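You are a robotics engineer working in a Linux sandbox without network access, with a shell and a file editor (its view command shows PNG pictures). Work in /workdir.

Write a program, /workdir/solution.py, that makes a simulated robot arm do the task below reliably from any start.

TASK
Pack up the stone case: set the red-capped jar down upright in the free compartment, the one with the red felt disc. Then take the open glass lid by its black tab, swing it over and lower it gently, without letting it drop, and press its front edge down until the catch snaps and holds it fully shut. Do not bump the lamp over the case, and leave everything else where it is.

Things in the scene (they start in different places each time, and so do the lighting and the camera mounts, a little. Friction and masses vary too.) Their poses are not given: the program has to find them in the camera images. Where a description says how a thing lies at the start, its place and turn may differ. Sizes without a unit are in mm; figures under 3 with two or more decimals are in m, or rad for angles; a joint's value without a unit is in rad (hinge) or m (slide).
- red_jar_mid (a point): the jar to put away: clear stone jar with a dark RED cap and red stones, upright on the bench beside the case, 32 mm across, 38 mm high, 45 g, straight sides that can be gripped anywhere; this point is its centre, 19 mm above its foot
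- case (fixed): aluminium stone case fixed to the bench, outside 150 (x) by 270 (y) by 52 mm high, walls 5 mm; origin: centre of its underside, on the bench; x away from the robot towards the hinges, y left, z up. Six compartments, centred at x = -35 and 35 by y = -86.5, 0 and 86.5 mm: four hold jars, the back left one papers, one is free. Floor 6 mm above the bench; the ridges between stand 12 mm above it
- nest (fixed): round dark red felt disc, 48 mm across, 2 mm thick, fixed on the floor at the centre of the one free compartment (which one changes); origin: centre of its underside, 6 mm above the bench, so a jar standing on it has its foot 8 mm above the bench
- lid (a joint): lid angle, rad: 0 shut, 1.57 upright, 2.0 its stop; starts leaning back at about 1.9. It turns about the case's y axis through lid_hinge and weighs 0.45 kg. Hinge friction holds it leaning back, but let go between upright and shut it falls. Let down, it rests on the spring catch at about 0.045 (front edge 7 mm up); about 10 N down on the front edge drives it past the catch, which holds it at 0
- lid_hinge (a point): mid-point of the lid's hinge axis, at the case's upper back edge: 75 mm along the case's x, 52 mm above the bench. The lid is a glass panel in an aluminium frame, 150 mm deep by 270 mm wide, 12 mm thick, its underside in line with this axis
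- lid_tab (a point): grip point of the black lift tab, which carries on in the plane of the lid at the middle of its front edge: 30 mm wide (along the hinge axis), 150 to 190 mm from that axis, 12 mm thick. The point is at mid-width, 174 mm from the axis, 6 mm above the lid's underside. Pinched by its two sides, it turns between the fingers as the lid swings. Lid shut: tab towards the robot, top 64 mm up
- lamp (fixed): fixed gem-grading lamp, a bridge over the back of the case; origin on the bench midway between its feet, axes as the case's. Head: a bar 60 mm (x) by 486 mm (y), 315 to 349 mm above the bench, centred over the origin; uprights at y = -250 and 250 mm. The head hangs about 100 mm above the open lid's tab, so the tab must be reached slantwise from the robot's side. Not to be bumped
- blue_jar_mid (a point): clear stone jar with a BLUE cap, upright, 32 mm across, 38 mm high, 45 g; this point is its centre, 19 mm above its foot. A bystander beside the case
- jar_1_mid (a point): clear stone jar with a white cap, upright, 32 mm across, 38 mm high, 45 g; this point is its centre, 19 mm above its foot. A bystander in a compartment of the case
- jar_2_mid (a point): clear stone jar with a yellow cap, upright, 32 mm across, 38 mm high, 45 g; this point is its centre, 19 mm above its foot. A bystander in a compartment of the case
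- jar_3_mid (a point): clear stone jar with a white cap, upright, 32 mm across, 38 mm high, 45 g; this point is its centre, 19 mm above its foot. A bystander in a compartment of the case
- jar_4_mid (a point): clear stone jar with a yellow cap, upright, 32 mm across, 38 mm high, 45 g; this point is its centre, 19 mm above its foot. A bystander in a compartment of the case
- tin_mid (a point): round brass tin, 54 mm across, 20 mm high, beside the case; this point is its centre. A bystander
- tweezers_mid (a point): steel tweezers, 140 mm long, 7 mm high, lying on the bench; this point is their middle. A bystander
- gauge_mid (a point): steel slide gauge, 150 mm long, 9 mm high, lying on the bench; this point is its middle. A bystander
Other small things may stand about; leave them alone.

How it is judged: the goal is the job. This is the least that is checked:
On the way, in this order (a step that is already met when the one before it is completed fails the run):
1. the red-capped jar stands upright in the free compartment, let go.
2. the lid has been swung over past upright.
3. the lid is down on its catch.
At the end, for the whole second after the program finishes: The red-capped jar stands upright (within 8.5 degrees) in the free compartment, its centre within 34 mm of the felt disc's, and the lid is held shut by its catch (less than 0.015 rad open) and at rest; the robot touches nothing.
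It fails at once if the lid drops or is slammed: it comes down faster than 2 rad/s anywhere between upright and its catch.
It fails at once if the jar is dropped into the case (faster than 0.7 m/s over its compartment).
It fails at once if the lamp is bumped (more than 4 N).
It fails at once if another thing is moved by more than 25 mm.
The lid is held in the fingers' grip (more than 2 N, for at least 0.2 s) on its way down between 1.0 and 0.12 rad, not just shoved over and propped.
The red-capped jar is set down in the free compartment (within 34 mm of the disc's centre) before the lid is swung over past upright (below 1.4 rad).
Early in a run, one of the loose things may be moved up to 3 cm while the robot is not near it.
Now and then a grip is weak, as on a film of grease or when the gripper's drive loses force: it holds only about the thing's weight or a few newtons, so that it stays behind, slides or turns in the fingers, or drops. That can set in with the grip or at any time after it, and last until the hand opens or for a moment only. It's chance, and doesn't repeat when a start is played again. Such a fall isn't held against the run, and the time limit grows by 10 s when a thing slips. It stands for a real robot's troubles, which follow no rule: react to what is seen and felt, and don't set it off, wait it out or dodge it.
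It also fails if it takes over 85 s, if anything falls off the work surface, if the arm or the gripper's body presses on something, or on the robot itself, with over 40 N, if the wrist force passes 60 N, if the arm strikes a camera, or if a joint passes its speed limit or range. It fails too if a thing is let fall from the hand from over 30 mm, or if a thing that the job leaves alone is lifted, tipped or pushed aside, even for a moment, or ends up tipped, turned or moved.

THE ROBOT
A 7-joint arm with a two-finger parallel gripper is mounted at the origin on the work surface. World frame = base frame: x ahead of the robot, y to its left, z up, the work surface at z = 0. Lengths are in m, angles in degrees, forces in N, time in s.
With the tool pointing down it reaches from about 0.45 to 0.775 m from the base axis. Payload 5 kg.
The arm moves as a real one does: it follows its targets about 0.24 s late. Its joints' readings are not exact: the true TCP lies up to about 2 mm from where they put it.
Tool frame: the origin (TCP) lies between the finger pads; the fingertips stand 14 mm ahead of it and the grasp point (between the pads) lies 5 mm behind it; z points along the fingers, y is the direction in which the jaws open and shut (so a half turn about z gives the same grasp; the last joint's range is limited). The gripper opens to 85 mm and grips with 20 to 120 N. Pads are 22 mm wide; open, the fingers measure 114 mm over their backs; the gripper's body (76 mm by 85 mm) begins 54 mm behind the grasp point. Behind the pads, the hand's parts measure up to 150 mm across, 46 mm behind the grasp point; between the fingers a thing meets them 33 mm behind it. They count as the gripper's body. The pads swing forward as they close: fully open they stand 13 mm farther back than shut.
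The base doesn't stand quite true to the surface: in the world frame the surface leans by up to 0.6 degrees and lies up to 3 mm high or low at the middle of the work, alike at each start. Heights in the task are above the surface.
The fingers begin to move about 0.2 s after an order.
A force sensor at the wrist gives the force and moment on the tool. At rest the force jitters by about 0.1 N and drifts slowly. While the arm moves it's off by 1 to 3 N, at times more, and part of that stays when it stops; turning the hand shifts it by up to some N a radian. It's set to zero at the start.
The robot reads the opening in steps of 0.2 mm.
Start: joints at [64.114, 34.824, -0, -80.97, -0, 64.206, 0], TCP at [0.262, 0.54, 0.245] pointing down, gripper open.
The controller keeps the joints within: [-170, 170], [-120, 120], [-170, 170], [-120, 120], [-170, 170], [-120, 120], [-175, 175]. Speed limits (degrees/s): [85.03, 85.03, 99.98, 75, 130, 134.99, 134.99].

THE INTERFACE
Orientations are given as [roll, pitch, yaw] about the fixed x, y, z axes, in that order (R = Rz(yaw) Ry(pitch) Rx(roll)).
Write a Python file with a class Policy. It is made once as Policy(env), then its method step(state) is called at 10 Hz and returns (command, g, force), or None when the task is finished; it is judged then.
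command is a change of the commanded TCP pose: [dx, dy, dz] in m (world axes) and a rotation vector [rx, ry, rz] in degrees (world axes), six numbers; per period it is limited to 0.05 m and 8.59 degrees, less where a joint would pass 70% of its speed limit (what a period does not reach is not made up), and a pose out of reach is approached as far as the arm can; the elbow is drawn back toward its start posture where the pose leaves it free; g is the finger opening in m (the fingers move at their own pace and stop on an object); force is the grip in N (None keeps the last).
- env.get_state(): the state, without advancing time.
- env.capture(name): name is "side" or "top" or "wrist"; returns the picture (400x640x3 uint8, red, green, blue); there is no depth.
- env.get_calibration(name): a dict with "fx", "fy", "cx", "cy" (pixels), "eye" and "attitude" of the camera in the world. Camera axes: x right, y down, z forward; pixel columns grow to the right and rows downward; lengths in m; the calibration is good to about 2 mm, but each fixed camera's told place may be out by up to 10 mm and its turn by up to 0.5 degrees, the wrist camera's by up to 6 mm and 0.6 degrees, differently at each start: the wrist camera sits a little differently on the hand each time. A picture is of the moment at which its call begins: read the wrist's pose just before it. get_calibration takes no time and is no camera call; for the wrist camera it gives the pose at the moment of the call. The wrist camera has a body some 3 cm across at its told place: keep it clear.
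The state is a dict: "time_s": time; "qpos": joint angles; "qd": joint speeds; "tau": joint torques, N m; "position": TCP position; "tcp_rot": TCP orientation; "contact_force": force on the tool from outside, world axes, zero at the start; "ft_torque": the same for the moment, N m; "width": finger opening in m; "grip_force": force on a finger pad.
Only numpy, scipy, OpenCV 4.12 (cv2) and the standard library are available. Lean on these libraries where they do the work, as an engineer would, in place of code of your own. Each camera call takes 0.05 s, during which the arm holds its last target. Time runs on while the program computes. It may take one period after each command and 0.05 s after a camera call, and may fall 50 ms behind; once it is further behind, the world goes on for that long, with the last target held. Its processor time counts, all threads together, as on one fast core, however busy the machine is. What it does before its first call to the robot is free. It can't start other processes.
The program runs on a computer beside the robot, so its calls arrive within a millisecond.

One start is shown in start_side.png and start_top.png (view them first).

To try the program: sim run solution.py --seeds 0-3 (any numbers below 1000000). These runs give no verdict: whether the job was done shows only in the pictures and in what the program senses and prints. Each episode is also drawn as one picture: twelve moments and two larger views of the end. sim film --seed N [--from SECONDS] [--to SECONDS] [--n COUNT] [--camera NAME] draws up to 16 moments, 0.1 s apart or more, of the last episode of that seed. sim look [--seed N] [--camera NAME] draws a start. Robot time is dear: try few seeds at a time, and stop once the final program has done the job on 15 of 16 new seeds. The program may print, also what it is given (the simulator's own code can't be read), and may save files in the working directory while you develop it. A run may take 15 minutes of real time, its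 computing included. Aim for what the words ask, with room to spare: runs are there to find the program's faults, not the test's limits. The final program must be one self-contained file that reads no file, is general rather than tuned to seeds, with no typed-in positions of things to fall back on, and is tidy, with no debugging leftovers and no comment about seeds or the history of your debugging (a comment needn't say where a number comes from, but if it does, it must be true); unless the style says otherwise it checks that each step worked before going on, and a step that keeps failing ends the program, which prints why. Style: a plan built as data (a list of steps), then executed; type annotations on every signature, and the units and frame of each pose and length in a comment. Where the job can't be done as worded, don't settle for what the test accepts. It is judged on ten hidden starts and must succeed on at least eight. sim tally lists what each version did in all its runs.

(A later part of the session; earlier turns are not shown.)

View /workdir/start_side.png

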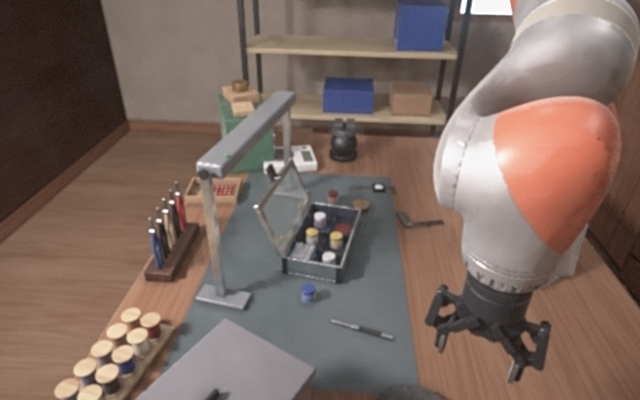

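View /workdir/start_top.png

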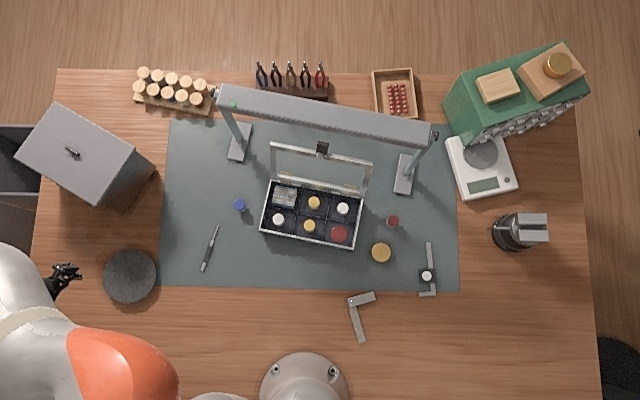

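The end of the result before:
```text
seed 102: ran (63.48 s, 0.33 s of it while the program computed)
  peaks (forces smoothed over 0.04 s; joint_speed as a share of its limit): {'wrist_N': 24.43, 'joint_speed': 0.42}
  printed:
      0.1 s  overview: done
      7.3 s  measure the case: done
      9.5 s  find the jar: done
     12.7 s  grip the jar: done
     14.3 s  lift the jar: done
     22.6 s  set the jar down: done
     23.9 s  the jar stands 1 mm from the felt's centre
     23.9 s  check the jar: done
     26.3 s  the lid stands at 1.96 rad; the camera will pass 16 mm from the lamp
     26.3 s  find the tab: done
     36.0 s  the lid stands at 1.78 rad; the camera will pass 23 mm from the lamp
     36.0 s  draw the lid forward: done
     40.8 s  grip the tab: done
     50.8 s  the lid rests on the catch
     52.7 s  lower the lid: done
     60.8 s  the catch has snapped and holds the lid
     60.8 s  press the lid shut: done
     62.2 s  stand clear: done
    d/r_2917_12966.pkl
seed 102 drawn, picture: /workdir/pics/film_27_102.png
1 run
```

```bash
cd /workdir; sed -n 1,400p solution.py
```

```bash
cd /workdir; sed -n '401,$p' solution.py; awk 'length>120' solution.py; python3 -m pyflakes solution.py
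```

```text
"""Pack up the stone case: put the red jar away, lower the lid by its tab, press it shut.

Lengths are in m, angles in rad, forces in N and times in s. The frames are:
  world   the robot's base frame;
  case    origin at the centre of the case's underside, x towards the hinges, y left, z up;
  lid     (r, y, n): distance from the hinge axis, the case's y, height over the lid's underside;
  tool    origin at the TCP, z along the fingers, y along the jaws, x towards the wrist camera.
"""
from __future__ import annotations

from dataclasses import dataclass, field
from typing import Any, Callable, Generator, Optional

import cv2
import numpy as np
from scipy.ndimage import map_coordinates
from scipy.optimize import least_squares
from scipy.spatial.transform import Rotation
from scipy.stats import gmean

Array = np.ndarray
Command = tuple[Array, float, float]
Motion = Generator[Command, None, Any]

# Case and contents (m, case frame).
CASE_HALF = np.array([0.075, 0.135])
WALL = 0.005
RIM_Z = 0.052
HINGE = np.array([0.075, 0.0, RIM_Z])
COMPARTMENTS = [(-0.035, -0.0865), (-0.035, 0.0), (-0.035, 0.0865), (0.035, -0.0865), (0.035, 0.0)]
FELT_Z, FELT_RADIUS = 0.008, 0.024
JAR_RADIUS, JAR_HEIGHT = 0.016, 0.038
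LAMP_HALF_DEPTH, LAMP_BOTTOM, LAMP_TOP = 0.030, 0.315, 0.349

# Lid (m, lid frame).
GLASS_EDGE, LID_DEPTH, TAB_TIP = 0.135, 0.150, 0.190    # r
LID_THICKNESS, TAB_WIDTH = 0.012, 0.030
PRESS_POINT = np.array([0.148, 0.0, LID_THICKNESS])
CATCH_ANGLE = 0.045                       # rad, resting on the catch
LEANING_ANGLE = 1.78                      # rad, safely past upright and well short of the stop

# Robot (m).
PERIOD = 0.1                              # s
SHOULDER_Z = 0.36                         # world
WRIST_TO_TCP = 0.2855                     # along the tool's z
EASY_REACH, TIGHT_REACH = 0.428, 0.414    # least shoulder-to-wrist spans; the elbow's limit is at 0.410
FINGERTIP = 0.014                         # ahead of the TCP
CAMERA_RADIUS = 0.015
KNUCKLES = np.array([[x, y, -0.05] for x in (-0.02, 0.02) for y in (-0.075, 0.075)])   # tool frame
WIDE_OPEN = 0.085

# How things are held (m, N).
JAR_GRIP_Z = 0.026                        # TCP over the jar's foot
JAR_OPENING, JAR_RELEASE, JAR_FORCE = 0.056, 0.044, 25.0
CARRY_Z = RIM_Z + 0.012                   # jar's foot over the bench while it is carried
SLIDE_LIMIT = 0.004                       # a slide in the fingers that calls for action
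FULL_GRIP, TIP_GRIP = (0.176, 0.005), (0.184, -0.006)    # a point on the tab: its r, its depth behind the TCP
TAB_OPENING, TAB_FORCE = 0.056, 20.0
LAMP_GAP_WANTED, LAMP_GAP_CRAMPED, LAMP_GAP_LEAST = 0.030, 0.020, 0.004    # wrist camera to lamp


class StepFailed(Exception):
    """A step did not have its effect; the message says why."""


# ---------------------------------------------------------------- geometry

@dataclass(frozen=True)
class Pose:
    """A frame in the world: origin p (m) and rotation matrix R."""
    p: Array
    R: Array

    def to_world(self, points: Any) -> Array:
        return self.p + np.asarray(points) @ self.R.T

    def to_local(self, points: Any) -> Array:
        return (np.asarray(points) - self.p) @ self.R


def about_z(angle: float) -> Array:
    return Rotation.from_euler("z", angle).as_matrix()


def from_attitude(degrees: Array) -> Array:
    return Rotation.from_euler("xyz", degrees, degrees=True).as_matrix()


def hand_pose(case: Pose, tcp: Any, yaw: float, slant: float) -> Pose:
    """World pose of the tool with its TCP at `tcp` (m, case frame).

    At yaw 0 the jaws move along the hinge axis; slant 0 points straight down and a positive
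    slant leans the hand back towards the robot (both in rad).
    """
    turn = Rotation.from_euler("xyz", [np.pi, -slant, yaw]).as_matrix()
    return Pose(case.to_world(tcp), case.R @ turn)


def within_reach(tool: Pose, span: float = EASY_REACH) -> bool:
    """Whether the wrist stays `span` (m) from the shoulder, here and straight up from here."""
    x, y, z = tool.to_world([0.0, 0.0, -WRIST_TO_TCP])
    return bool(np.linalg.norm([x, y, max(z - SHOULDER_Z, 0.0)]) >= span)


def reachable_slant(case: Pose, tcp: Any, yaw: float, slant: float, span: float = EASY_REACH) -> float:
    """The wanted slant (rad), lessened until the TCP (m, case frame) is within reach."""
    while slant > -0.6 and not within_reach(hand_pose(case, tcp, yaw, slant), span):
        slant -= 0.002
    return slant


def eased(count: int) -> Array:
    """`count` fractions that rise smoothly from just over 0 to 1."""
    u = np.linspace(0.0, 1.0, count + 1)[1:]
    return u * u * (3.0 - 2.0 * u)


def lid_to_case(points: Any, angle: float) -> Array:
    """Lid-frame points (m) in the case frame (m), with the lid open by `angle` (rad)."""
    c, s = np.cos(angle), np.sin(angle)
    return HINGE + np.asarray(points) @ np.array([[-c, 0, s], [0, 1, 0], [s, 0, c]])


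def plane_grid(xs: Array, ys: Array, z: float) -> Array:
    """Points (m) of a level grid, rows along x and columns along y."""
    x, y = np.meshgrid(xs, ys, indexing="ij")
    return np.stack([x, y, np.full_like(x, z)], axis=-1)


# ---------------------------------------------------------------- perception

@dataclass(frozen=True)
class View:
    """A picture with its told calibration."""
    image: Array        # RGB
    camera: Pose        # world
    focal: Array        # pixels
    centre: Array       # pixels
    mount: Array        # the true camera in the told one's frame: shift (m), rotation vector (rad)

    def with_mount(self, mount: Array) -> View:
        return View(self.image, self.camera, self.focal, self.centre, mount)

    def project(self, points: Array) -> Array:
        """Pixels (column, row) of world points (m)."""
        turn = Rotation.from_rotvec(self.mount[3:]).as_matrix()
        local = (self.camera.to_local(points) - self.mount[:3]) @ turn
        return local[..., :2] / np.maximum(local[..., 2:], 1e-3) * self.focal + self.centre

    def colours(self, points: Array) -> Array:
        """RGB seen at a 2-D array of world points (m)."""
        pixels = self.project(points).astype(np.float32)
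        return cv2.remap(self.image, pixels, None, cv2.INTER_LINEAR,
                         borderMode=cv2.BORDER_REPLICATE).astype(np.float32)


def clear_of_fingers(pixels: Array) -> Array:
    """Which pixels lie in the wrist picture and are not hidden by the open hand."""
    u, v = pixels[..., 0], pixels[..., 1]
    between = (u > 215) & (u < 365) & (v < 320)
    beside = ((u < 90) | (u > 480)) & (v < 295)
    return (u > 3) & (u < 636) & (v > 3) & ((v < 250) | between | beside)


def redness(rgb: Array) -> Array:
    """About 0.3 or more on the red cap and felt; near or below 0 on wood, brass and greys."""
    r, g, b = np.moveaxis(rgb.astype(np.float32), -1, 0)
    return (r - g - 1.5 * np.abs(g - b)) / (r + 15.0)


def find_case(top: View) -> Pose:
    """Rough world pose of the case: a bright rim round a dark lining, seen from above."""
    cell = 0.002
    xs, ys = np.arange(0.25, 0.90, cell), np.arange(-0.42, 0.42, cell)   # m, world
    shade = np.log(top.colours(plane_grid(xs, ys, RIM_Z)).mean(axis=2) + 10.0)
    patch = plane_grid(np.arange(-70, 71) * cell, np.arange(-80, 81) * cell, 0.0)
    best_score, best = 0.4, None
    for yaw in np.radians(np.arange(-39.0, 39.1, 1.5)):
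        inset = (CASE_HALF - np.abs((patch @ about_z(yaw))[..., :2])).min(axis=2)
        rim, lining = (inset > 0) & (inset < WALL), (inset > 0.007) & (inset < 0.016)
        kernel = (rim / rim.sum() - lining / lining.sum()).astype(np.float32)
        _, score, _, (column, row) = cv2.minMaxLoc(cv2.filter2D(shade, -1, kernel))
        if score > best_score:
            best_score, best = score, Pose(np.array([xs[row], ys[column], 0.0]), about_z(yaw))
    if best is None:
        raise StepFailed("the case is not to be seen in the top picture")
    return best


def find_lamp_front(top: View, case: Pose) -> float:
    """x (m, case frame) of the front face of the lamp's head, from the head's two outlines."""
    xs, ys = np.arange(0.105, 0.21, 0.001), np.linspace(-0.22, 0.22, 88)

    def outline(x: Array, z: float) -> Array:
        before, behind = (top.colours(case.to_world(plane_grid(x + d, ys, z))) for d in (-0.002, 0.002))
        return np.quantile(np.linalg.norm(before - behind, axis=2), 0.3, axis=1)

    face = np.mean([outline(xs + d, LAMP_TOP) for d in np.arange(0.014, 0.053, 0.002)], axis=0)
    score = outline(xs, LAMP_BOTTOM) * outline(xs + 2 * LAMP_HALF_DEPTH, LAMP_TOP) / (face + 1.0)
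    return float(xs[score.argmax()])


def rim_samples() -> tuple[Array, Array]:
    """Points (m, case frame) on the rim's inner edge, and their outward normals."""
    half_x, half_y = CASE_HALF - WALL
    points, normals = [], []
    for side in (-1.0, 1.0):
        for y in np.linspace(-0.12, 0.12, 31):
            points.append([side * half_x, y, RIM_Z])
            normals.append([side, 0.0, 0.0])
        for x in np.linspace(-0.06, 0.06, 16):
            points.append([x, side * half_y, RIM_Z])
            normals.append([0.0, side, 0.0])
    return np.array(points), np.array(normals)


def find_rim_edges(view: View, case: Pose, reach: float) -> tuple[Array, Array, Array]:
    """Look for the dark-to-bright step within `reach` (m) of each rim sample.

    Returns which samples were found, their pixels, and the edge's unit normals in the picture.
    """
    points, normals = rim_samples()
    offsets = np.arange(-reach - 0.004, reach + 0.0041, 0.00025)
    pixels = view.project(case.to_world(points[:, None] + normals[:, None] * offsets[:, None]))
    profile = map_coordinates(view.image.mean(axis=2), [pixels[..., 1], pixels[..., 0]], order=1, mode="nearest")
    width, profile = (14, np.log(profile + 10.0)) if reach > 0.004 else (3, profile / 80.0)
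    total = np.cumsum(profile, axis=1)
    rise = (total[:, 2 * width:] - 2 * total[:, width:-width] + total[:, :-2 * width]) / width
    rows, peak = np.arange(len(points)), rise.argmax(axis=1)
    edge = (pixels[rows, peak + width] + pixels[rows, peak + width + 1]) / 2
    found = clear_of_fingers(edge) & (rise[rows, peak] > 0.35)
    along = (view.project(case.to_world(points + 0.002 * np.cross(normals, [0, 0, 1])))
             - view.project(case.to_world(points)))[found]
    return found, edge[found], along[:, ::-1] * [-1, 1] / np.linalg.norm(along, axis=1, keepdims=True)


def fit_case(views: list[View], guess: Pose, mount: Array, reaches: tuple[float, ...]) -> tuple[Pose, Array]:
    """Fit the case's world pose and the wrist camera's mount error to the rim in several views.

    The unknowns are the case's place (m) and roll, pitch, yaw (rad), the mount error, and how
    far the rim's edge seems displaced by glare (m); each is held loosely to its expected value.
    """
    points, normals = rim_samples()
    attitude = Rotation.from_matrix(guess.R).as_euler("xyz")
    expected = np.r_[guess.p[:2], 0.0, 0.0, 0.0, attitude[2], np.zeros(7)]
    spread = np.r_[0.02, 0.02, 0.002, 0.007, 0.007, 0.05, [0.003] * 3, [0.006] * 3, 0.001]
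    x = np.r_[guess.p, attitude, mount, 0.0]

    def case_of(x: Array) -> Pose:
        return Pose(x[:3], Rotation.from_euler("xyz", x[3:6]).as_matrix())

    def misfit(x: Array, edges: list[tuple[Array, Array, Array]]) -> Array:
        rim = case_of(x).to_world(points + normals * x[12])
        return np.concatenate([((view.with_mount(x[6:12]).project(rim[found]) - pixels) * across).sum(axis=1)
                               for view, (found, pixels, across) in zip(views, edges)])

    def cost(z: Array, edges: list[tuple[Array, Array, Array]], scale: float) -> Array:
        # Misfits over `scale` (pixels) count less and less. All count for little, because the
        # samples of one view share its pose error.
        errors = misfit(expected + z * spread, edges) / scale
        return np.r_[0.3 * np.sign(errors) * np.sqrt(np.log1p(errors ** 2)), z]

    for reach in reaches:
        edges = [find_rim_edges(view.with_mount(x[6:12]), case_of(x), reach) for view in views]
        fit = least_squares(cost, (x - expected) / spread, args=(edges, 200.0 * reach), max_nfev=15)
        x = expected + fit.x * spread
    errors = np.abs(misfit(x, edges))
    if len(errors) < 100 or np.median(errors) > 0.8:
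        raise StepFailed("the case's rim does not fit the wrist pictures")
    return case_of(x), x[6:12]


def find_felt(views: list[View], case: Pose) -> Array:
    """Centre (m, case frame) of the top of the felt disc."""
    span = np.linspace(-0.013, 0.013, 9)
    patches = [case.to_world(plane_grid(x + span, y + span, FELT_Z)) for x, y in COMPARTMENTS]
    scores = [max(np.median(redness(view.colours(patch))) for view in views) for patch in patches]
    if max(scores) < 0.07:
        raise StepFailed("no compartment shows the red felt disc")
    return np.array([*COMPARTMENTS[int(np.argmax(scores))], FELT_Z])


def find_red_cap(view: View, case: Pose, around: Array, half: tuple[float, float],
                 ignore: Callable[[Array], Array]) -> Optional[Array]:
    """Foot (m, case frame) of the red jar, if it stands upright near the foot position `around`.

    `half` is half the size (m) of the area searched. `ignore` tells which points (m, case frame)
    at the cap's height may look red without being the cap.
    """
    cell, margin = 0.001, 26
    xs, ys = (around[i] + np.arange(-half[i] - margin * cell, half[i] + margin * cell, cell) for i in (0, 1))
    grid = plane_grid(xs, ys, around[2] + JAR_HEIGHT)
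    red = np.clip(redness(view.colours(case.to_world(grid))), 0.0, 1.0)
    telling = (~ignore(grid)).astype(np.float32)
    span = np.arange(-margin, margin + 1) * cell
    radius = np.linalg.norm(plane_grid(span, span, 0.0), axis=2)
    cap, ring = radius < JAR_RADIUS, (radius >= JAR_RADIUS) & (radius < margin * cell)

    def mean_over(shape: Array, weight: Array) -> Array:
        kernel = (shape / shape.sum()).astype(np.float32)
        return cv2.filter2D(red * weight, -1, kernel) / np.maximum(cv2.filter2D(weight, -1, kernel), 0.2)

    score = np.minimum(mean_over(cap, np.ones_like(red)), mean_over(cap, telling)) - mean_over(ring, telling)
    _, best, _, (column, row) = cv2.minMaxLoc(score[margin:-margin, margin:-margin])
    # Only an upright jar shows a disc that is red all over.
    disc = red[row:row + len(span), column:column + len(span)][radius < JAR_RADIUS - 0.003]
    if best < 0.07 or np.quantile(disc, 0.1) < 0.4 * np.quantile(disc, 0.9):
        return None
    return np.array([xs[row + margin], ys[column + margin], around[2]])


def over_case(points: Array) -> Array:
    """Which points (m, case frame) lie over the case's footprint."""
    return (np.abs(points[..., :2]) < CASE_HALF).all(axis=-1)


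def cap_drop(view: View, top: Array, near: Array) -> float:
    """How far (m) the red cap seems to lie under `top` (m, world), judged by its edge towards `near`.

    `near` is a level unit vector (world) pointing away from the camera. Infinite if no cap is seen.
    """
    drops = np.arange(-0.012, 0.040, 0.00025)
    edge = np.array([top + JAR_RADIUS * about_z(a) @ near for a in np.linspace(-0.35, 0.35, 9)])
    red = np.median(redness(view.colours(edge - drops[:, None, None] * [0.0, 0.0, 1.0])), axis=1) > 0.1
    runs = np.flatnonzero(np.convolve(red, np.ones(12), "valid") == 12)
    return float(drops[runs[0]]) if len(runs) else np.inf


def choose_jar_yaw(view: View, case: Pose, jar: Array, slant: float, camera: Array) -> float:
    """The hand's yaw (rad) that keeps it clear of the case, the lid and the jar's neighbours.

    `jar` is the jar's foot (m, case frame) and `camera` the wrist camera's place (m, tool frame).
    """
    span = np.arange(-0.08, 0.08, 0.002)
    grid = plane_grid(jar[0] + span, jar[1] + span, 0.02)
    rgb = view.colours(case.to_world(grid))
    chroma = rgb / (rgb.sum(axis=2, keepdims=True) + 30.0)
    odd = np.linalg.norm(chroma - np.median(chroma, axis=(0, 1)), axis=2) > 0.08
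    odd = cv2.morphologyEx(odd.astype(np.uint8), cv2.MORPH_OPEN, np.ones((3, 3), np.uint8)) > 0
    odd &= clear_of_fingers(view.project(case.to_world(grid)))
    odd &= np.linalg.norm(grid[..., :2] - jar[:2], axis=2) > JAR_RADIUS + 0.008
    obstacles = grid[odd | over_case(grid)] - jar
    hand_half = np.array([0.018, JAR_OPENING / 2 + 0.02])     # m, tool x and y, up to the rim's height

    def merit(yaw: float) -> float:
        outside = np.maximum(np.abs((obstacles @ about_z(yaw))[:, :2]) - hand_half, 0.0)
        gap = np.linalg.norm(outside, axis=1).min(initial=0.015)
        tool = hand_pose(case, jar + [0.0, 0.0, JAR_GRIP_Z], yaw, slant)
        x, y, z = (case.to_local(tool.to_world(np.vstack([KNUCKLES, camera]))) - HINGE).T
        near_lid = ((x + z / np.tan(LEANING_ANGLE) > -0.025) & (np.abs(y) < CASE_HALF[1] + 0.025)).any()
        return gap - 0.004 * abs(yaw) - 0.01 * near_lid - (not within_reach(tool))

    return float(max(np.radians(np.arange(-90, 91, 10)), key=merit))


def find_lid_angle(view: View, case: Pose, angles: Array) -> Optional[float]:
    """Which of the lid's `angles` (rad) fits the picture, if any does.

    At the right angle both edges of the tab's tip, both edges of the lid's front and the edge of
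    the glass all lie on edges in the picture.
    """
    lines = [(TAB_TIP, 0.0, 0.011), (TAB_TIP, LID_THICKNESS, 0.011), (LID_DEPTH, 0.0, 0.13),
             (LID_DEPTH, LID_THICKNESS, 0.13), (GLASS_EDGE, 0.0, 0.11)]     # m, lid frame: r, n, half length
    points = np.array([[[r, y, n] for y in np.linspace(-half, half, 30)] for r, n, half in lines])
    shade = np.log(view.image.astype(np.float32) + 10.0)
    step = np.array([0.0, 1.2], np.float32)     # pixels
    scores = []
    for angle in angles:
        pixels = view.project(case.to_world(lid_to_case(points, angle))).astype(np.float32)
        below, above = (cv2.remap(shade, p, None, cv2.INTER_LINEAR) for p in (pixels + step, pixels - step))
        contrast = np.median(np.abs(below - above).max(axis=2), axis=1)
        scores.append(gmean(np.clip(contrast, 0.02, 0.5)))
    return float(angles[int(np.argmax(scores))]) if max(scores) > 0.12 else None


# ---------------------------------------------------------------- motion

class Arm:
    """The robot's senses and elementary motions. A motion yields one command per period."""

    def __init__(self, env: Any) -> None:
        self.env = env
        self.state: dict[str, Any] = env.get_state()
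        self.target = self.pose         # commanded tool pose, world
        self.opening = WIDE_OPEN        # m
        self.grip = JAR_FORCE           # N
        self.camera = self.pose.to_local(env.get_calibration("wrist")["eye"])   # m, tool frame

    @property
    def pose(self) -> Pose:
        """Measured tool pose, world."""
        return Pose(np.array(self.state["position"]), from_attitude(self.state["tcp_rot"]))

    @property
    def force(self) -> Array:
        """Force on the tool (N, world axes)."""
        return np.array(self.state["contact_force"])

    def holds(self, size: float) -> bool:
        """Whether the fingers stand on something `size` (m) across."""
```

```text
        return abs(self.state["width"] - size) < 0.004

    def grip_is_weak(self) -> bool:
        return self.state["grip_force"] < 0.5 * self.grip

    def look(self, name: str, mount: Array) -> View:
        told = self.env.get_calibration(name)
        return View(self.env.capture(name), Pose(np.array(told["eye"]), from_attitude(told["attitude"])),
                    np.array([told["fx"], told["fy"]]), np.array([told["cx"], told["cy"]]), mount)

    def command(self, goal: Pose) -> Command:
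        """The command that takes the target to the nearby world pose `goal`."""
        turn = Rotation.from_matrix(goal.R @ self.target.R.T).as_rotvec(degrees=True)
        change = np.r_[goal.p - self.target.p, turn]
        self.target = goal
        return change, self.opening, self.grip

    def wait(self, seconds: float) -> Motion:
        for _ in range(round(seconds / PERIOD)):
            yield self.command(self.target)

    def settle(self) -> Motion:
        """Wait until the arm has caught up with its target."""
        yield from self.wait(0.3)
        for _ in range(10):
            before = self.pose
            yield from self.wait(PERIOD)
            if np.linalg.norm(self.pose.p - before.p) < 0.0003 and np.abs(self.pose.R - before.R).max() < 0.001:
                return

    def glide(self, goal: Pose, speed: float, turn_rate: float = 0.7,
              until: Optional[Callable[[], bool]] = None) -> Motion:
        """Run the target smoothly to `goal` (world), at peak speeds in m/s and rad/s.

        Returns False if `until` cut the motion short. An unexpected force fails the step.
        """
        start = self.target
        force_limit = max(12.0, np.linalg.norm(self.force) + 8.0)
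        turn = Rotation.from_matrix(goal.R @ start.R.T).as_rotvec()
        seconds = 1.5 * max(np.linalg.norm(goal.p - start.p) / speed, np.linalg.norm(turn) / turn_rate, 0.1)
        for s in eased(int(np.ceil(seconds / PERIOD))):
            yield self.command(Pose(start.p + s * (goal.p - start.p),
                                    Rotation.from_rotvec(s * turn).as_matrix() @ start.R))
            if np.linalg.norm(self.force) > force_limit:
                yield self.command(self.pose)
                raise StepFailed("the hand met something on its way")
            if until and until():
                return False
        return True

    def move(self, goal: Pose, speed: float = 0.25, turn_rate: float = 0.7,
             until: Optional[Callable[[], bool]] = None) -> Motion:
        """Glide to `goal` (world) and stop there, making up what the controller left out."""
        for _ in range(3):
            if not (yield from self.glide(goal, speed, turn_rate, until)):
                return False
            yield from self.settle()
            turn = Rotation.from_matrix(goal.R @ self.pose.R.T).magnitude()
            if np.linalg.norm(goal.p - self.pose.p) < 0.0015 and turn < 0.006:
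                return not (until and until())
            self.target = self.pose
        raise StepFailed("the arm cannot reach its pose")

    def shifted(self, offset: Any) -> Pose:
        """The target moved by `offset` (m, world axes)."""
        return Pose(self.target.p + offset, self.target.R)

    def set_fingers(self, opening: float, grip: float) -> Motion:
        """Order an opening (m) and grip (N) and wait until the fingers have stopped."""
        self.opening, self.grip = opening, grip
        yield from self.wait(0.4)
        for _ in range(15):
            before = self.state["width"]
            yield from self.wait(PERIOD)
            if abs(self.state["width"] - before) < 0.0003:
                return

    def feel_down(self, lowest: float, touch: float, speed: float) -> Motion:
        """Lower the TCP at `speed` (m/s) until it meets `touch` (N) or reaches world z = `lowest` (m)."""
        rest = self.force[2]
        while self.force[2] - rest < touch and self.target.p[2] > lowest:
            yield self.command(self.shifted([0.0, 0.0, -speed * PERIOD]))
        yield self.command(Pose(np.r_[self.target.p[:2], self.pose.p[2] + 0.0003], self.target.R))


# ---------------------------------------------------------------- the job

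@dataclass(frozen=True)
class Step:
    """One entry of the plan. After a failure `recover` runs and the plan resumes at `retry_from`."""
    name: str
    action: Callable[[], Motion]
    recover: Callable[[], Motion]
    retry_from: str
    needed: Optional[Callable[[], bool]] = None


@dataclass
class Scene:
    """What is known of the things on the bench."""
    case: Pose                  # world
    lamp_front: float           # x, m, case frame
    jar: Array                  # where the red jar's foot was last, m, case frame
    felt: Array                 # top of the felt disc, m, case frame
    mount: Array = field(default_factory=lambda: np.zeros(6))   # the wrist camera's, see View
    views: list[View] = field(default_factory=list)             # wrist pictures of the rim
    jar_stowed: bool = False
    lid_touched: bool = False
    lid_down: bool = False


@dataclass
class JarHold:
    """How the hand takes the jar."""
    yaw: float                  # rad, case frame, at the pick
    slant: float                # rad, the same from pick to place so that the jar stays upright
    seat: float = 0.0           # m, cap_drop() right after gripping
    slide: float = 0.0          # m, how far the jar has sunk in the fingers since


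@dataclass
class TabHold:
    """How the hand takes the tab."""
    grip: tuple[float, float]   # FULL_GRIP or TIP_GRIP
    start: float                # rad, the lid's angle when gripped
    slant: float                # rad, the hand's slant then
    angle: float                # rad, the lid angle now commanded
    give: Array = field(default_factory=lambda: np.zeros(3))    # m, lid frame, yielded to forces
    rest: Array = field(default_factory=lambda: np.zeros(3))    # N, world, wrist force before gripping


class Policy:
    """Builds the plan and carries it out, one command per call of step()."""

    TRIES = 4

    def __init__(self, env: Any) -> None:
        self.arm = Arm(env)
        self.scene: Scene
        self.jar_hold: JarHold
        self.tab_hold: TabHold

        def jar_is_out() -> bool:
            return not self.scene.jar_stowed

        def lid_is_up() -> bool:
            return not self.scene.lid_down

        def tab_is_cramped() -> bool:
            return lid_is_up() and self.tab_hold.grip == TIP_GRIP

        self.plan = [
            Step("overview", self.overview, self.pause, "overview"),
            Step("measure the case", self.measure_case, self.pause, "measure the case"),
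            Step("find the jar", self.find_jar, self.stand_clear, "find the jar"),
            Step("grip the jar", self.grip_jar, self.stand_clear, "find the jar", jar_is_out),
            Step("lift the jar", self.lift_jar, self.stand_clear, "find the jar", jar_is_out),
            Step("set the jar down", self.stow_jar, self.stand_clear, "find the jar", jar_is_out),
            Step("check the jar", self.check_jar, self.stand_clear, "check the jar", jar_is_out),
            Step("find the tab", self.find_tab, self.pause, "find the tab", lid_is_up),
            Step("draw the lid forward", self.draw_lid_forward, self.let_go_of_tab, "find the tab", tab_is_cramped),
            Step("grip the tab", self.grip_tab, self.let_go_of_tab, "find the tab", lid_is_up),
            Step("lower the lid", self.lower_lid, self.let_go_of_tab, "find the tab", lid_is_up),
            Step("press the lid shut", self.press_lid, self.stand_clear, "press the lid shut"),
            Step("stand clear", self.stand_clear, self.pause, "stand clear"),
        ]
        self.commands = self.execute()

    def step(self, state: dict[str, Any]) -> Optional[Command]:
        self.arm.state = state
        return next(self.commands, None)

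    def execute(self) -> Motion:
        names = [step.name for step in self.plan]
        failures = dict.fromkeys(names, 0)
        index, recover = 0, None
        while index < len(self.plan):
            step = self.plan[index]
            try:
                if recover:
                    yield from recover()
                    recover = None
                if step.needed is None or step.needed():
                    yield from step.action()
                    self.report(f"{step.name}: done")
                index += 1
            except StepFailed as reason:
                self.report(f"{step.name}: {reason}")
                failures[step.name] += 1
                if failures[step.name] == self.TRIES:
                    self.report(f"stopping, because '{step.name}' failed {self.TRIES} times")
                    return
                index, recover = names.index(step.retry_from), step.recover

    # Helpers

    def report(self, text: str) -> None:
        print(f"{self.arm.state['time_s']:5.1f} s  {text}")

    def look(self) -> View:
        return self.arm.look("wrist", self.scene.mount)

    def hand(self, tcp: Any, yaw: float, slant: float, span: float = EASY_REACH) -> Pose:
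        """Like hand_pose, with the slant lessened where the reach asks for it."""
        case = self.scene.case
        return hand_pose(case, tcp, yaw, reachable_slant(case, tcp, yaw, slant, span))

    def pause(self) -> Motion:
        yield from self.arm.wait(0.3)

    def stand_clear(self) -> Motion:
        """Let go of the jar if it is in the fingers, then rise well over the case's rim."""
        arm = self.arm
        if arm.opening == 0.0:
            yield from arm.set_fingers(0.0, arm.grip)
        if arm.opening == 0.0 and arm.holds(2 * JAR_RADIUS):
            yield from arm.feel_down(self.scene.case.p[2] + JAR_GRIP_Z - 0.003, 2.0, 0.003)
            yield from arm.set_fingers(JAR_RELEASE, JAR_FORCE)
        rise = self.scene.case.p[2] + 0.11 - arm.target.p[2]
        yield from arm.move(arm.shifted([0.0, 0.0, max(rise, 0.0)]), 0.15)

    # Looking

    def overview(self) -> Motion:
        yield from self.arm.wait(PERIOD)
        top = self.arm.look("top", np.zeros(6))
        case = find_case(top)
        jar = find_red_cap(top, case, np.zeros(3), (0.14, 0.30), over_case)
        if jar is None:
            raise StepFailed("no red-capped jar stands beside the case")
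        self.scene = Scene(case, find_lamp_front(top, case), jar, find_felt([top], case))

    def measure_case(self) -> Motion:
        """Picture the case from three sides, which also shows how the wrist camera sits."""
        scene = self.scene
        scene.views = []
        # TCP (m, case frame), yaw and slant (rad)
        for tcp, yaw, slant in [((-0.07, 0.03, 0.22), 0.75, 0.1), ((-0.06, 0.0, 0.21), 0.0, 0.2),
                                ((-0.07, -0.02, 0.22), -0.65, 0.1)]:
            yield from self.arm.move(self.hand(tcp, yaw, slant), 0.35, 0.9)
            scene.views.append(self.look())
        scene.case, scene.mount = fit_case(scene.views, scene.case, scene.mount, (0.022, 0.008, 0.003, 0.003))
        scene.felt = find_felt([view.with_mount(scene.mount) for view in scene.views], scene.case)

    # The jar

    def find_jar(self) -> Motion:
        """Bring the wrist camera over the jar, wherever it now stands, and decide how to take it."""
        arm, scene = self.arm, self.scene
        arm.opening = WIDE_OPEN
        if over_case(scene.jar) and (yield from self.see_jar_on_felt()):
            return
        for _ in range(3):
            yield from arm.move(self.hand(scene.jar + [-0.04, 0.0, 0.125], 0.0, 0.2))
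            view, expected = self.look(), scene.jar
            jar = find_red_cap(view, scene.case, expected, (0.11, 0.18), over_case)
            if jar is None:
                raise StepFailed("the jar is not to be seen upright on the bench or on the felt")
            scene.jar = jar
            if np.linalg.norm(jar - expected) < 0.02:
                break
        # Over the back row the hand leans, to keep the wrist camera off the open lid.
        slant = reachable_slant(scene.case, scene.felt + [0.0, 0.0, JAR_GRIP_Z], 0.0,
                                0.28 if scene.felt[0] > 0 else 0.0)
        self.jar_hold = JarHold(choose_jar_yaw(view, scene.case, scene.jar, slant, arm.camera), slant)

    def holding_jar(self, place: Array, height: float, yaw: float) -> Pose:
        """World pose of the tool with the jar's foot `height` (m) over the bench at `place` (m, case frame)."""
        tcp = [place[0], place[1], height + JAR_GRIP_Z + self.jar_hold.slide]
        return hand_pose(self.scene.case, tcp, yaw, self.jar_hold.slant)

    def cap_in_fingers(self) -> float:
        """How far (m) the cap is seen under where it belongs in the fingers."""
        tool = self.arm.pose
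        top = tool.p + [0.0, 0.0, JAR_HEIGHT - JAR_GRIP_Z]
        return cap_drop(self.look(), top, np.cross([0.0, 0.0, -1.0], tool.R[:, 1]))

    def jar_has_slid(self) -> bool:
        """Watch the carried jar: note a new slide, and fail the step if the jar is gone."""
        hold = self.jar_hold
        if not self.arm.holds(2 * JAR_RADIUS):
            self.scene.jar = self.scene.case.to_local(self.arm.pose.p) * [1.0, 1.0, 0.0]
            raise StepFailed("the jar has slipped out of the fingers")
        slide = self.cap_in_fingers() - hold.seat
        if not hold.slide + SLIDE_LIMIT < slide < JAR_HEIGHT:
            return False
        hold.slide = min(slide, JAR_GRIP_Z)
        self.report(f"the jar has slid {1000 * slide:.0f} mm in the fingers")
        return True

    def carry_jar(self, place: Array, height: float, yaw: float, speed: float) -> Motion:
        """Move to holding_jar(place, height, yaw) at `speed` (m/s), rising by any slide on the way."""
        arm, hold = self.arm, self.jar_hold
        while True:
            before = hold.slide
            if (yield from arm.move(self.holding_jar(place, height, yaw), speed, 0.7, self.jar_has_slid)):
                return
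            yield from arm.glide(arm.shifted([0.0, 0.0, hold.slide - before]), 0.15)

    def set_jar_down(self, place: Array, yaw: float) -> Motion:
        """Lower the jar on to `place` (m, case frame), the last bit by feel, and let it go."""
        arm = self.arm
        yield from self.carry_jar(place, place[2] + 0.005, yaw, 0.12)
        lowest = self.holding_jar(place, place[2] - self.jar_hold.slide - 0.003, yaw).p[2]
        yield from arm.feel_down(lowest, 1.5, 0.003)
        yield from arm.set_fingers(JAR_RELEASE, JAR_FORCE)

    def grip_jar(self) -> Motion:
        arm, scene, hold = self.arm, self.scene, self.jar_hold
        arm.opening = JAR_OPENING
        yield from arm.move(self.holding_jar(scene.jar, 0.06, hold.yaw))
        seen = find_red_cap(self.look(), scene.case, scene.jar, (0.04, 0.04), over_case)
        if seen is None or np.linalg.norm(seen - scene.jar) > 0.008:
            raise StepFailed("the jar is no longer where it was")
        yield from arm.move(self.holding_jar(scene.jar, 0.0, hold.yaw), 0.1)
        yield from arm.set_fingers(0.0, JAR_FORCE)
        hold.seat = self.cap_in_fingers()
        square = arm.holds(2 * JAR_RADIUS) and abs(hold.seat) < 0.011
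        if not square or arm.grip_is_weak():
            yield from arm.set_fingers(JAR_OPENING, JAR_FORCE)
            raise StepFailed("the grip is weak" if square else "the jar is not squarely between the fingers")

    def lift_jar(self) -> Motion:
        """Lift the jar; if the grip turns out poor, put it back to be gripped afresh."""
        scene, hold = self.scene, self.jar_hold
        yield from self.carry_jar(scene.jar, CARRY_Z, hold.yaw, 0.15)
        if hold.slide > 0.0 or self.arm.grip_is_weak():
            yield from self.set_jar_down(scene.jar, hold.yaw)
            raise StepFailed("the grip was poor, so the jar was put back")

    def stow_jar(self) -> Motion:
        scene = self.scene
        if scene.jar[0] > 0.045:    # m; from further back the straight way would graze the lid
            yield from self.carry_jar(np.array([0.02, scene.jar[1]]), CARRY_Z, 0.0, 0.25)
        yield from self.carry_jar(scene.felt, CARRY_Z, 0.0, 0.28)
        yield from self.set_jar_down(scene.felt, 0.0)
        scene.jar = scene.felt * [1.0, 1.0, 0.0]
        yield from self.stand_clear()

    def see_jar_on_felt(self) -> Motion:
        """Look from aside, so that the cap stands out from the felt; return whether the jar is stowed."""
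        scene = self.scene
        aside = -0.085 if scene.felt[1] > 0 else 0.085
        self.arm.opening = WIDE_OPEN
        yield from self.arm.move(self.hand(scene.felt + [-0.05, aside, 0.105], 0.0, 0.1))
        view = self.look()
        eye = scene.case.to_local(view.camera.to_world(view.mount[:3]))

        def before_felt(points: Array) -> Array:
            on_floor = eye + (points - eye) * (eye[2] - FELT_Z) / (eye[2] - points[..., 2:])
            return np.linalg.norm(on_floor - scene.felt, axis=-1) < FELT_RADIUS + 0.002

        jar = find_red_cap(view, scene.case, scene.felt, (0.022, 0.028), before_felt)
        offset = np.inf if jar is None else float(np.linalg.norm(jar - scene.felt))
        scene.jar_stowed = offset < 0.03
        if scene.jar_stowed:
            self.report(f"the jar stands {1000 * offset:.0f} mm from the felt's centre")
        return scene.jar_stowed

    def check_jar(self) -> Motion:
        if not (yield from self.see_jar_on_felt()):
            raise StepFailed("the jar is not to be seen upright on the felt")

    # The lid

    def lamp_gap(self, tool: Pose) -> float:
        """Gap (m) between the wrist camera's body and the lamp's head at a world pose of the tool."""
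        x, _, z = self.scene.case.to_local(tool.to_world(self.arm.camera))
        return float(np.hypot(max(self.scene.lamp_front - x, 0.0), max(z - LAMP_TOP, 0.0))) - CAMERA_RADIUS

    def holding_tab(self, hold: TabHold, back: float = 0.0) -> Pose:
        """World pose of the tool on the tab, or `back` (m) short of it along the fingers.

        The hand straightens as the lid comes out from under the lamp.
        """
        slant = float(np.interp(hold.angle, [0.4, hold.start], [0.0, hold.slant]))
        radius, depth = hold.grip
        tcp = lid_to_case(hold.give + [radius, 0.0, LID_THICKNESS / 2], hold.angle)
        tcp += (depth - back) * np.array([np.sin(slant), 0.0, -np.cos(slant)])
        return self.hand(tcp, 0.0, slant, float(np.interp(hold.angle, [0.8, 1.4], [EASY_REACH, TIGHT_REACH])))

    def tab_force(self) -> Array:
        """Force of the tab on the hand (N, lid frame)."""
        hold = self.tab_hold
        axes = lid_to_case(np.eye(3), hold.angle) - HINGE
        return axes @ ((self.arm.force - hold.rest) @ self.scene.case.R)

    def guide_tab(self, angle: float) -> Command:
        """Take the tab to the lid angle `angle` (rad), yielding to forces the hinge does not allow for."""
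        hold = self.tab_hold
        force = self.tab_force()
        excess = (force - np.clip(force, -2.5, 2.5)) * [1.0, 1.0, 0.0]
        hold.give = np.clip(hold.give + 2e-5 * excess, -0.008, 0.008)
        hold.angle = angle
        return self.arm.command(self.holding_tab(hold))

    def swing_to(self, angle: float) -> Motion:
        """Go along the lid's arc to `angle` (rad) and stop there."""
        start = self.tab_hold.angle
        for s in eased(5 + int(35 * abs(angle - start))):
            yield self.guide_tab(start + s * (angle - start))
        yield from self.arm.settle()

    def plan_tab_hold(self, grip: tuple[float, float], angle: float) -> tuple[TabHold, float]:
        """The least slanted hold at the lid's `angle` (rad) that clears the lamp, and its gap (m).

        Close to the robot the elbow's limit may end the search before the gap is as wanted.
        """
        for slant in np.arange(0.5, 1.0, 0.01):
            hold = TabHold(grip, angle, float(slant), angle)
            tool = self.holding_tab(hold)
            if self.lamp_gap(tool) > LAMP_GAP_WANTED or not within_reach(tool, TIGHT_REACH + 0.001):
                break
        return hold, self.lamp_gap(tool)

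    def let_go_of_tab(self) -> Motion:
        arm = self.arm
        yield from arm.set_fingers(TAB_OPENING, TAB_FORCE)
        yield from arm.move(self.holding_tab(self.tab_hold, 0.045), 0.12)

    def find_tab(self) -> Motion:
        """Measure the lid's angle and decide how to take the tab."""
        arm, scene = self.arm, self.scene
        arm.opening = WIDE_OPEN
        here = scene.case.to_local(arm.target.p)
        if here[2] < 0.2:
            yield from arm.glide(self.hand([min(here[0], 0.0), here[1] / 2, 0.24], 0.0, 0.25), 0.25)
        yield from arm.move(self.hand([0.05, 0.0, 0.265], 0.0, 0.6), 0.2, 0.5)
        view = self.look()
        if not scene.lid_touched:
            scene.case, scene.mount = fit_case([*scene.views, view], scene.case, scene.mount, (0.003,))
        angle = find_lid_angle(view.with_mount(scene.mount), scene.case, np.arange(1.62, 2.04, 0.004))
        if angle is None and scene.lid_touched:
            self.report("the lid no longer stands open: it has fallen")
            scene.lid_down = True
            return
        if angle is None:
            raise StepFailed("the tab is not to be seen")
        self.tab_hold, gap = self.plan_tab_hold(FULL_GRIP, angle)
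        if gap < LAMP_GAP_CRAMPED and angle > LEANING_ANGLE + 0.06:
            self.tab_hold, gap = self.plan_tab_hold(TIP_GRIP, angle)
        self.report(f"the lid stands at {angle:.2f} rad; the camera will pass {1000 * gap:.0f} mm from the lamp")
        if gap < LAMP_GAP_LEAST:
            raise StepFailed("the tab cannot be reached clear of the lamp")

    def grip_tab(self) -> Motion:
        """Close slowly on the tab's sides, letting the hand centre itself on it."""
        arm, hold = self.arm, self.tab_hold
        arm.opening, arm.grip = TAB_OPENING, TAB_FORCE
        yield from arm.move(self.holding_tab(hold, 0.035), 0.12, 0.3)
        yield from arm.move(self.holding_tab(hold), 0.06)
        hold.rest = arm.force
        for opening in [*np.linspace(TAB_WIDTH + 0.012, TAB_WIDTH - 0.004, 12), *[0.0] * 6]:
            arm.opening = float(opening)
            yield self.guide_tab(hold.start)
        if not arm.holds(TAB_WIDTH):
            raise StepFailed("the fingers missed the tab")
        if arm.grip_is_weak():
            raise StepFailed("the grip is weak")
        self.scene.lid_touched = True

    def draw_lid_forward(self) -> Motion:
        """Make room under the lamp for a full grip: move the lid by the tab's tip while it still leans back."""
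        yield from self.grip_tab()
        yield from self.swing_to(LEANING_ANGLE)
        yield from self.let_go_of_tab()
        yield from self.find_tab()
        if self.tab_hold.grip == TIP_GRIP:
            raise StepFailed("the lid has stayed behind")

    def lower_lid(self) -> Motion:
        """Swing the lid over and down, and keep lowering until it rests on the catch."""
        arm, hold = self.arm, self.tab_hold
        near = CATCH_ANGLE + 0.025      # rad; from here the lid is lowered by feel
        swing = hold.start + (near - hold.start) * eased(70)
        creep = np.arange(near, -0.06, -0.002)
        drag: list[float] = []          # N, against the swing: friction in the hinge and the pads
        for angle in np.r_[swing, creep]:
            yield self.guide_tab(angle)
            if not arm.holds(TAB_WIDTH):
                if angle > 1.1:     # the lid may be resting on the shut fingers
                    yield from self.swing_to(max(angle, LEANING_ANGLE))
                raise StepFailed("the tab has slipped out of the fingers")
            if angle > 1.45 and arm.grip_is_weak():
                yield from self.swing_to(max(angle, LEANING_ANGLE))
                raise StepFailed("the grip has gone weak, so the lid was leant back")
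            drag.append(self.tab_force()[2])
            if angle < 0.25 and drag[-1] > np.median(drag[-12:]) + (3.0 if angle < near else 4.0):
                self.report("the lid rests on the catch")
                break
        else:
            self.report("the hand is past the catch without feeling it: the tab has slid in the fingers")
        yield from arm.wait(0.2)
        yield from self.let_go_of_tab()
        self.scene.lid_down = True

    def press_lid(self) -> Motion:
        """Press the lid's front edge through the catch with shut fingers, then feel that it stays down."""
        arm, scene = self.arm, self.scene
        tcp = lid_to_case(PRESS_POINT, 0.0) + [0.0, 0.0, FINGERTIP]     # m, case frame, on the shut lid
        shut = scene.case.to_world(tcp)[2]                              # m, world z
        yield from arm.move(self.hand(tcp + [0.0, 0.0, 0.03], 0.0, 0.0))
        yield from arm.set_fingers(0.0, 40.0)
        yield from arm.move(arm.shifted([0.0, 0.0, -0.018]), 0.06)
        rest = arm.force[2]
        touch, peak, snapped, solid = None, 0.0, False, False
        while arm.target.p[2] > shut - 0.007:
            force = arm.force[2] - rest
            if touch is None and force > 2.0:
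                touch = arm.pose.p[2]
            peak = max(peak, force)
            snapped = snapped or (peak > 5.0 and force < 2.0)
            solid = force > (4.0 if snapped else 22.0)
            if solid:
                break
            # The arm is stiff, so it creeps wherever the lid may be about to meet the rim.
            yielding = touch is not None and force < peak - 1.0
            brisk = arm.target.p[2] > (touch - 0.0055 if yielding else shut + 0.005)
            yield arm.command(arm.shifted([0.0, 0.0, -0.0003 if brisk else -0.0001]))
        bottom = arm.pose.p[2]
        # Half-way up the catch's travel, a lid that is not held would push on the fingers.
        yield arm.command(arm.shifted([0.0, 0.0, bottom + 0.0035 - arm.target.p[2]]))
        yield from arm.wait(0.8)
        if not solid or not (snapped or abs(bottom - shut) < 0.004):
            raise StepFailed("the lid did not come down on the rim")
        if arm.force[2] - rest > 2.0:
            raise StepFailed("the lid springs back: the catch does not hold")
        self.report("the catch has snapped and holds the lid" if snapped else "the catch already holds the lid")
```

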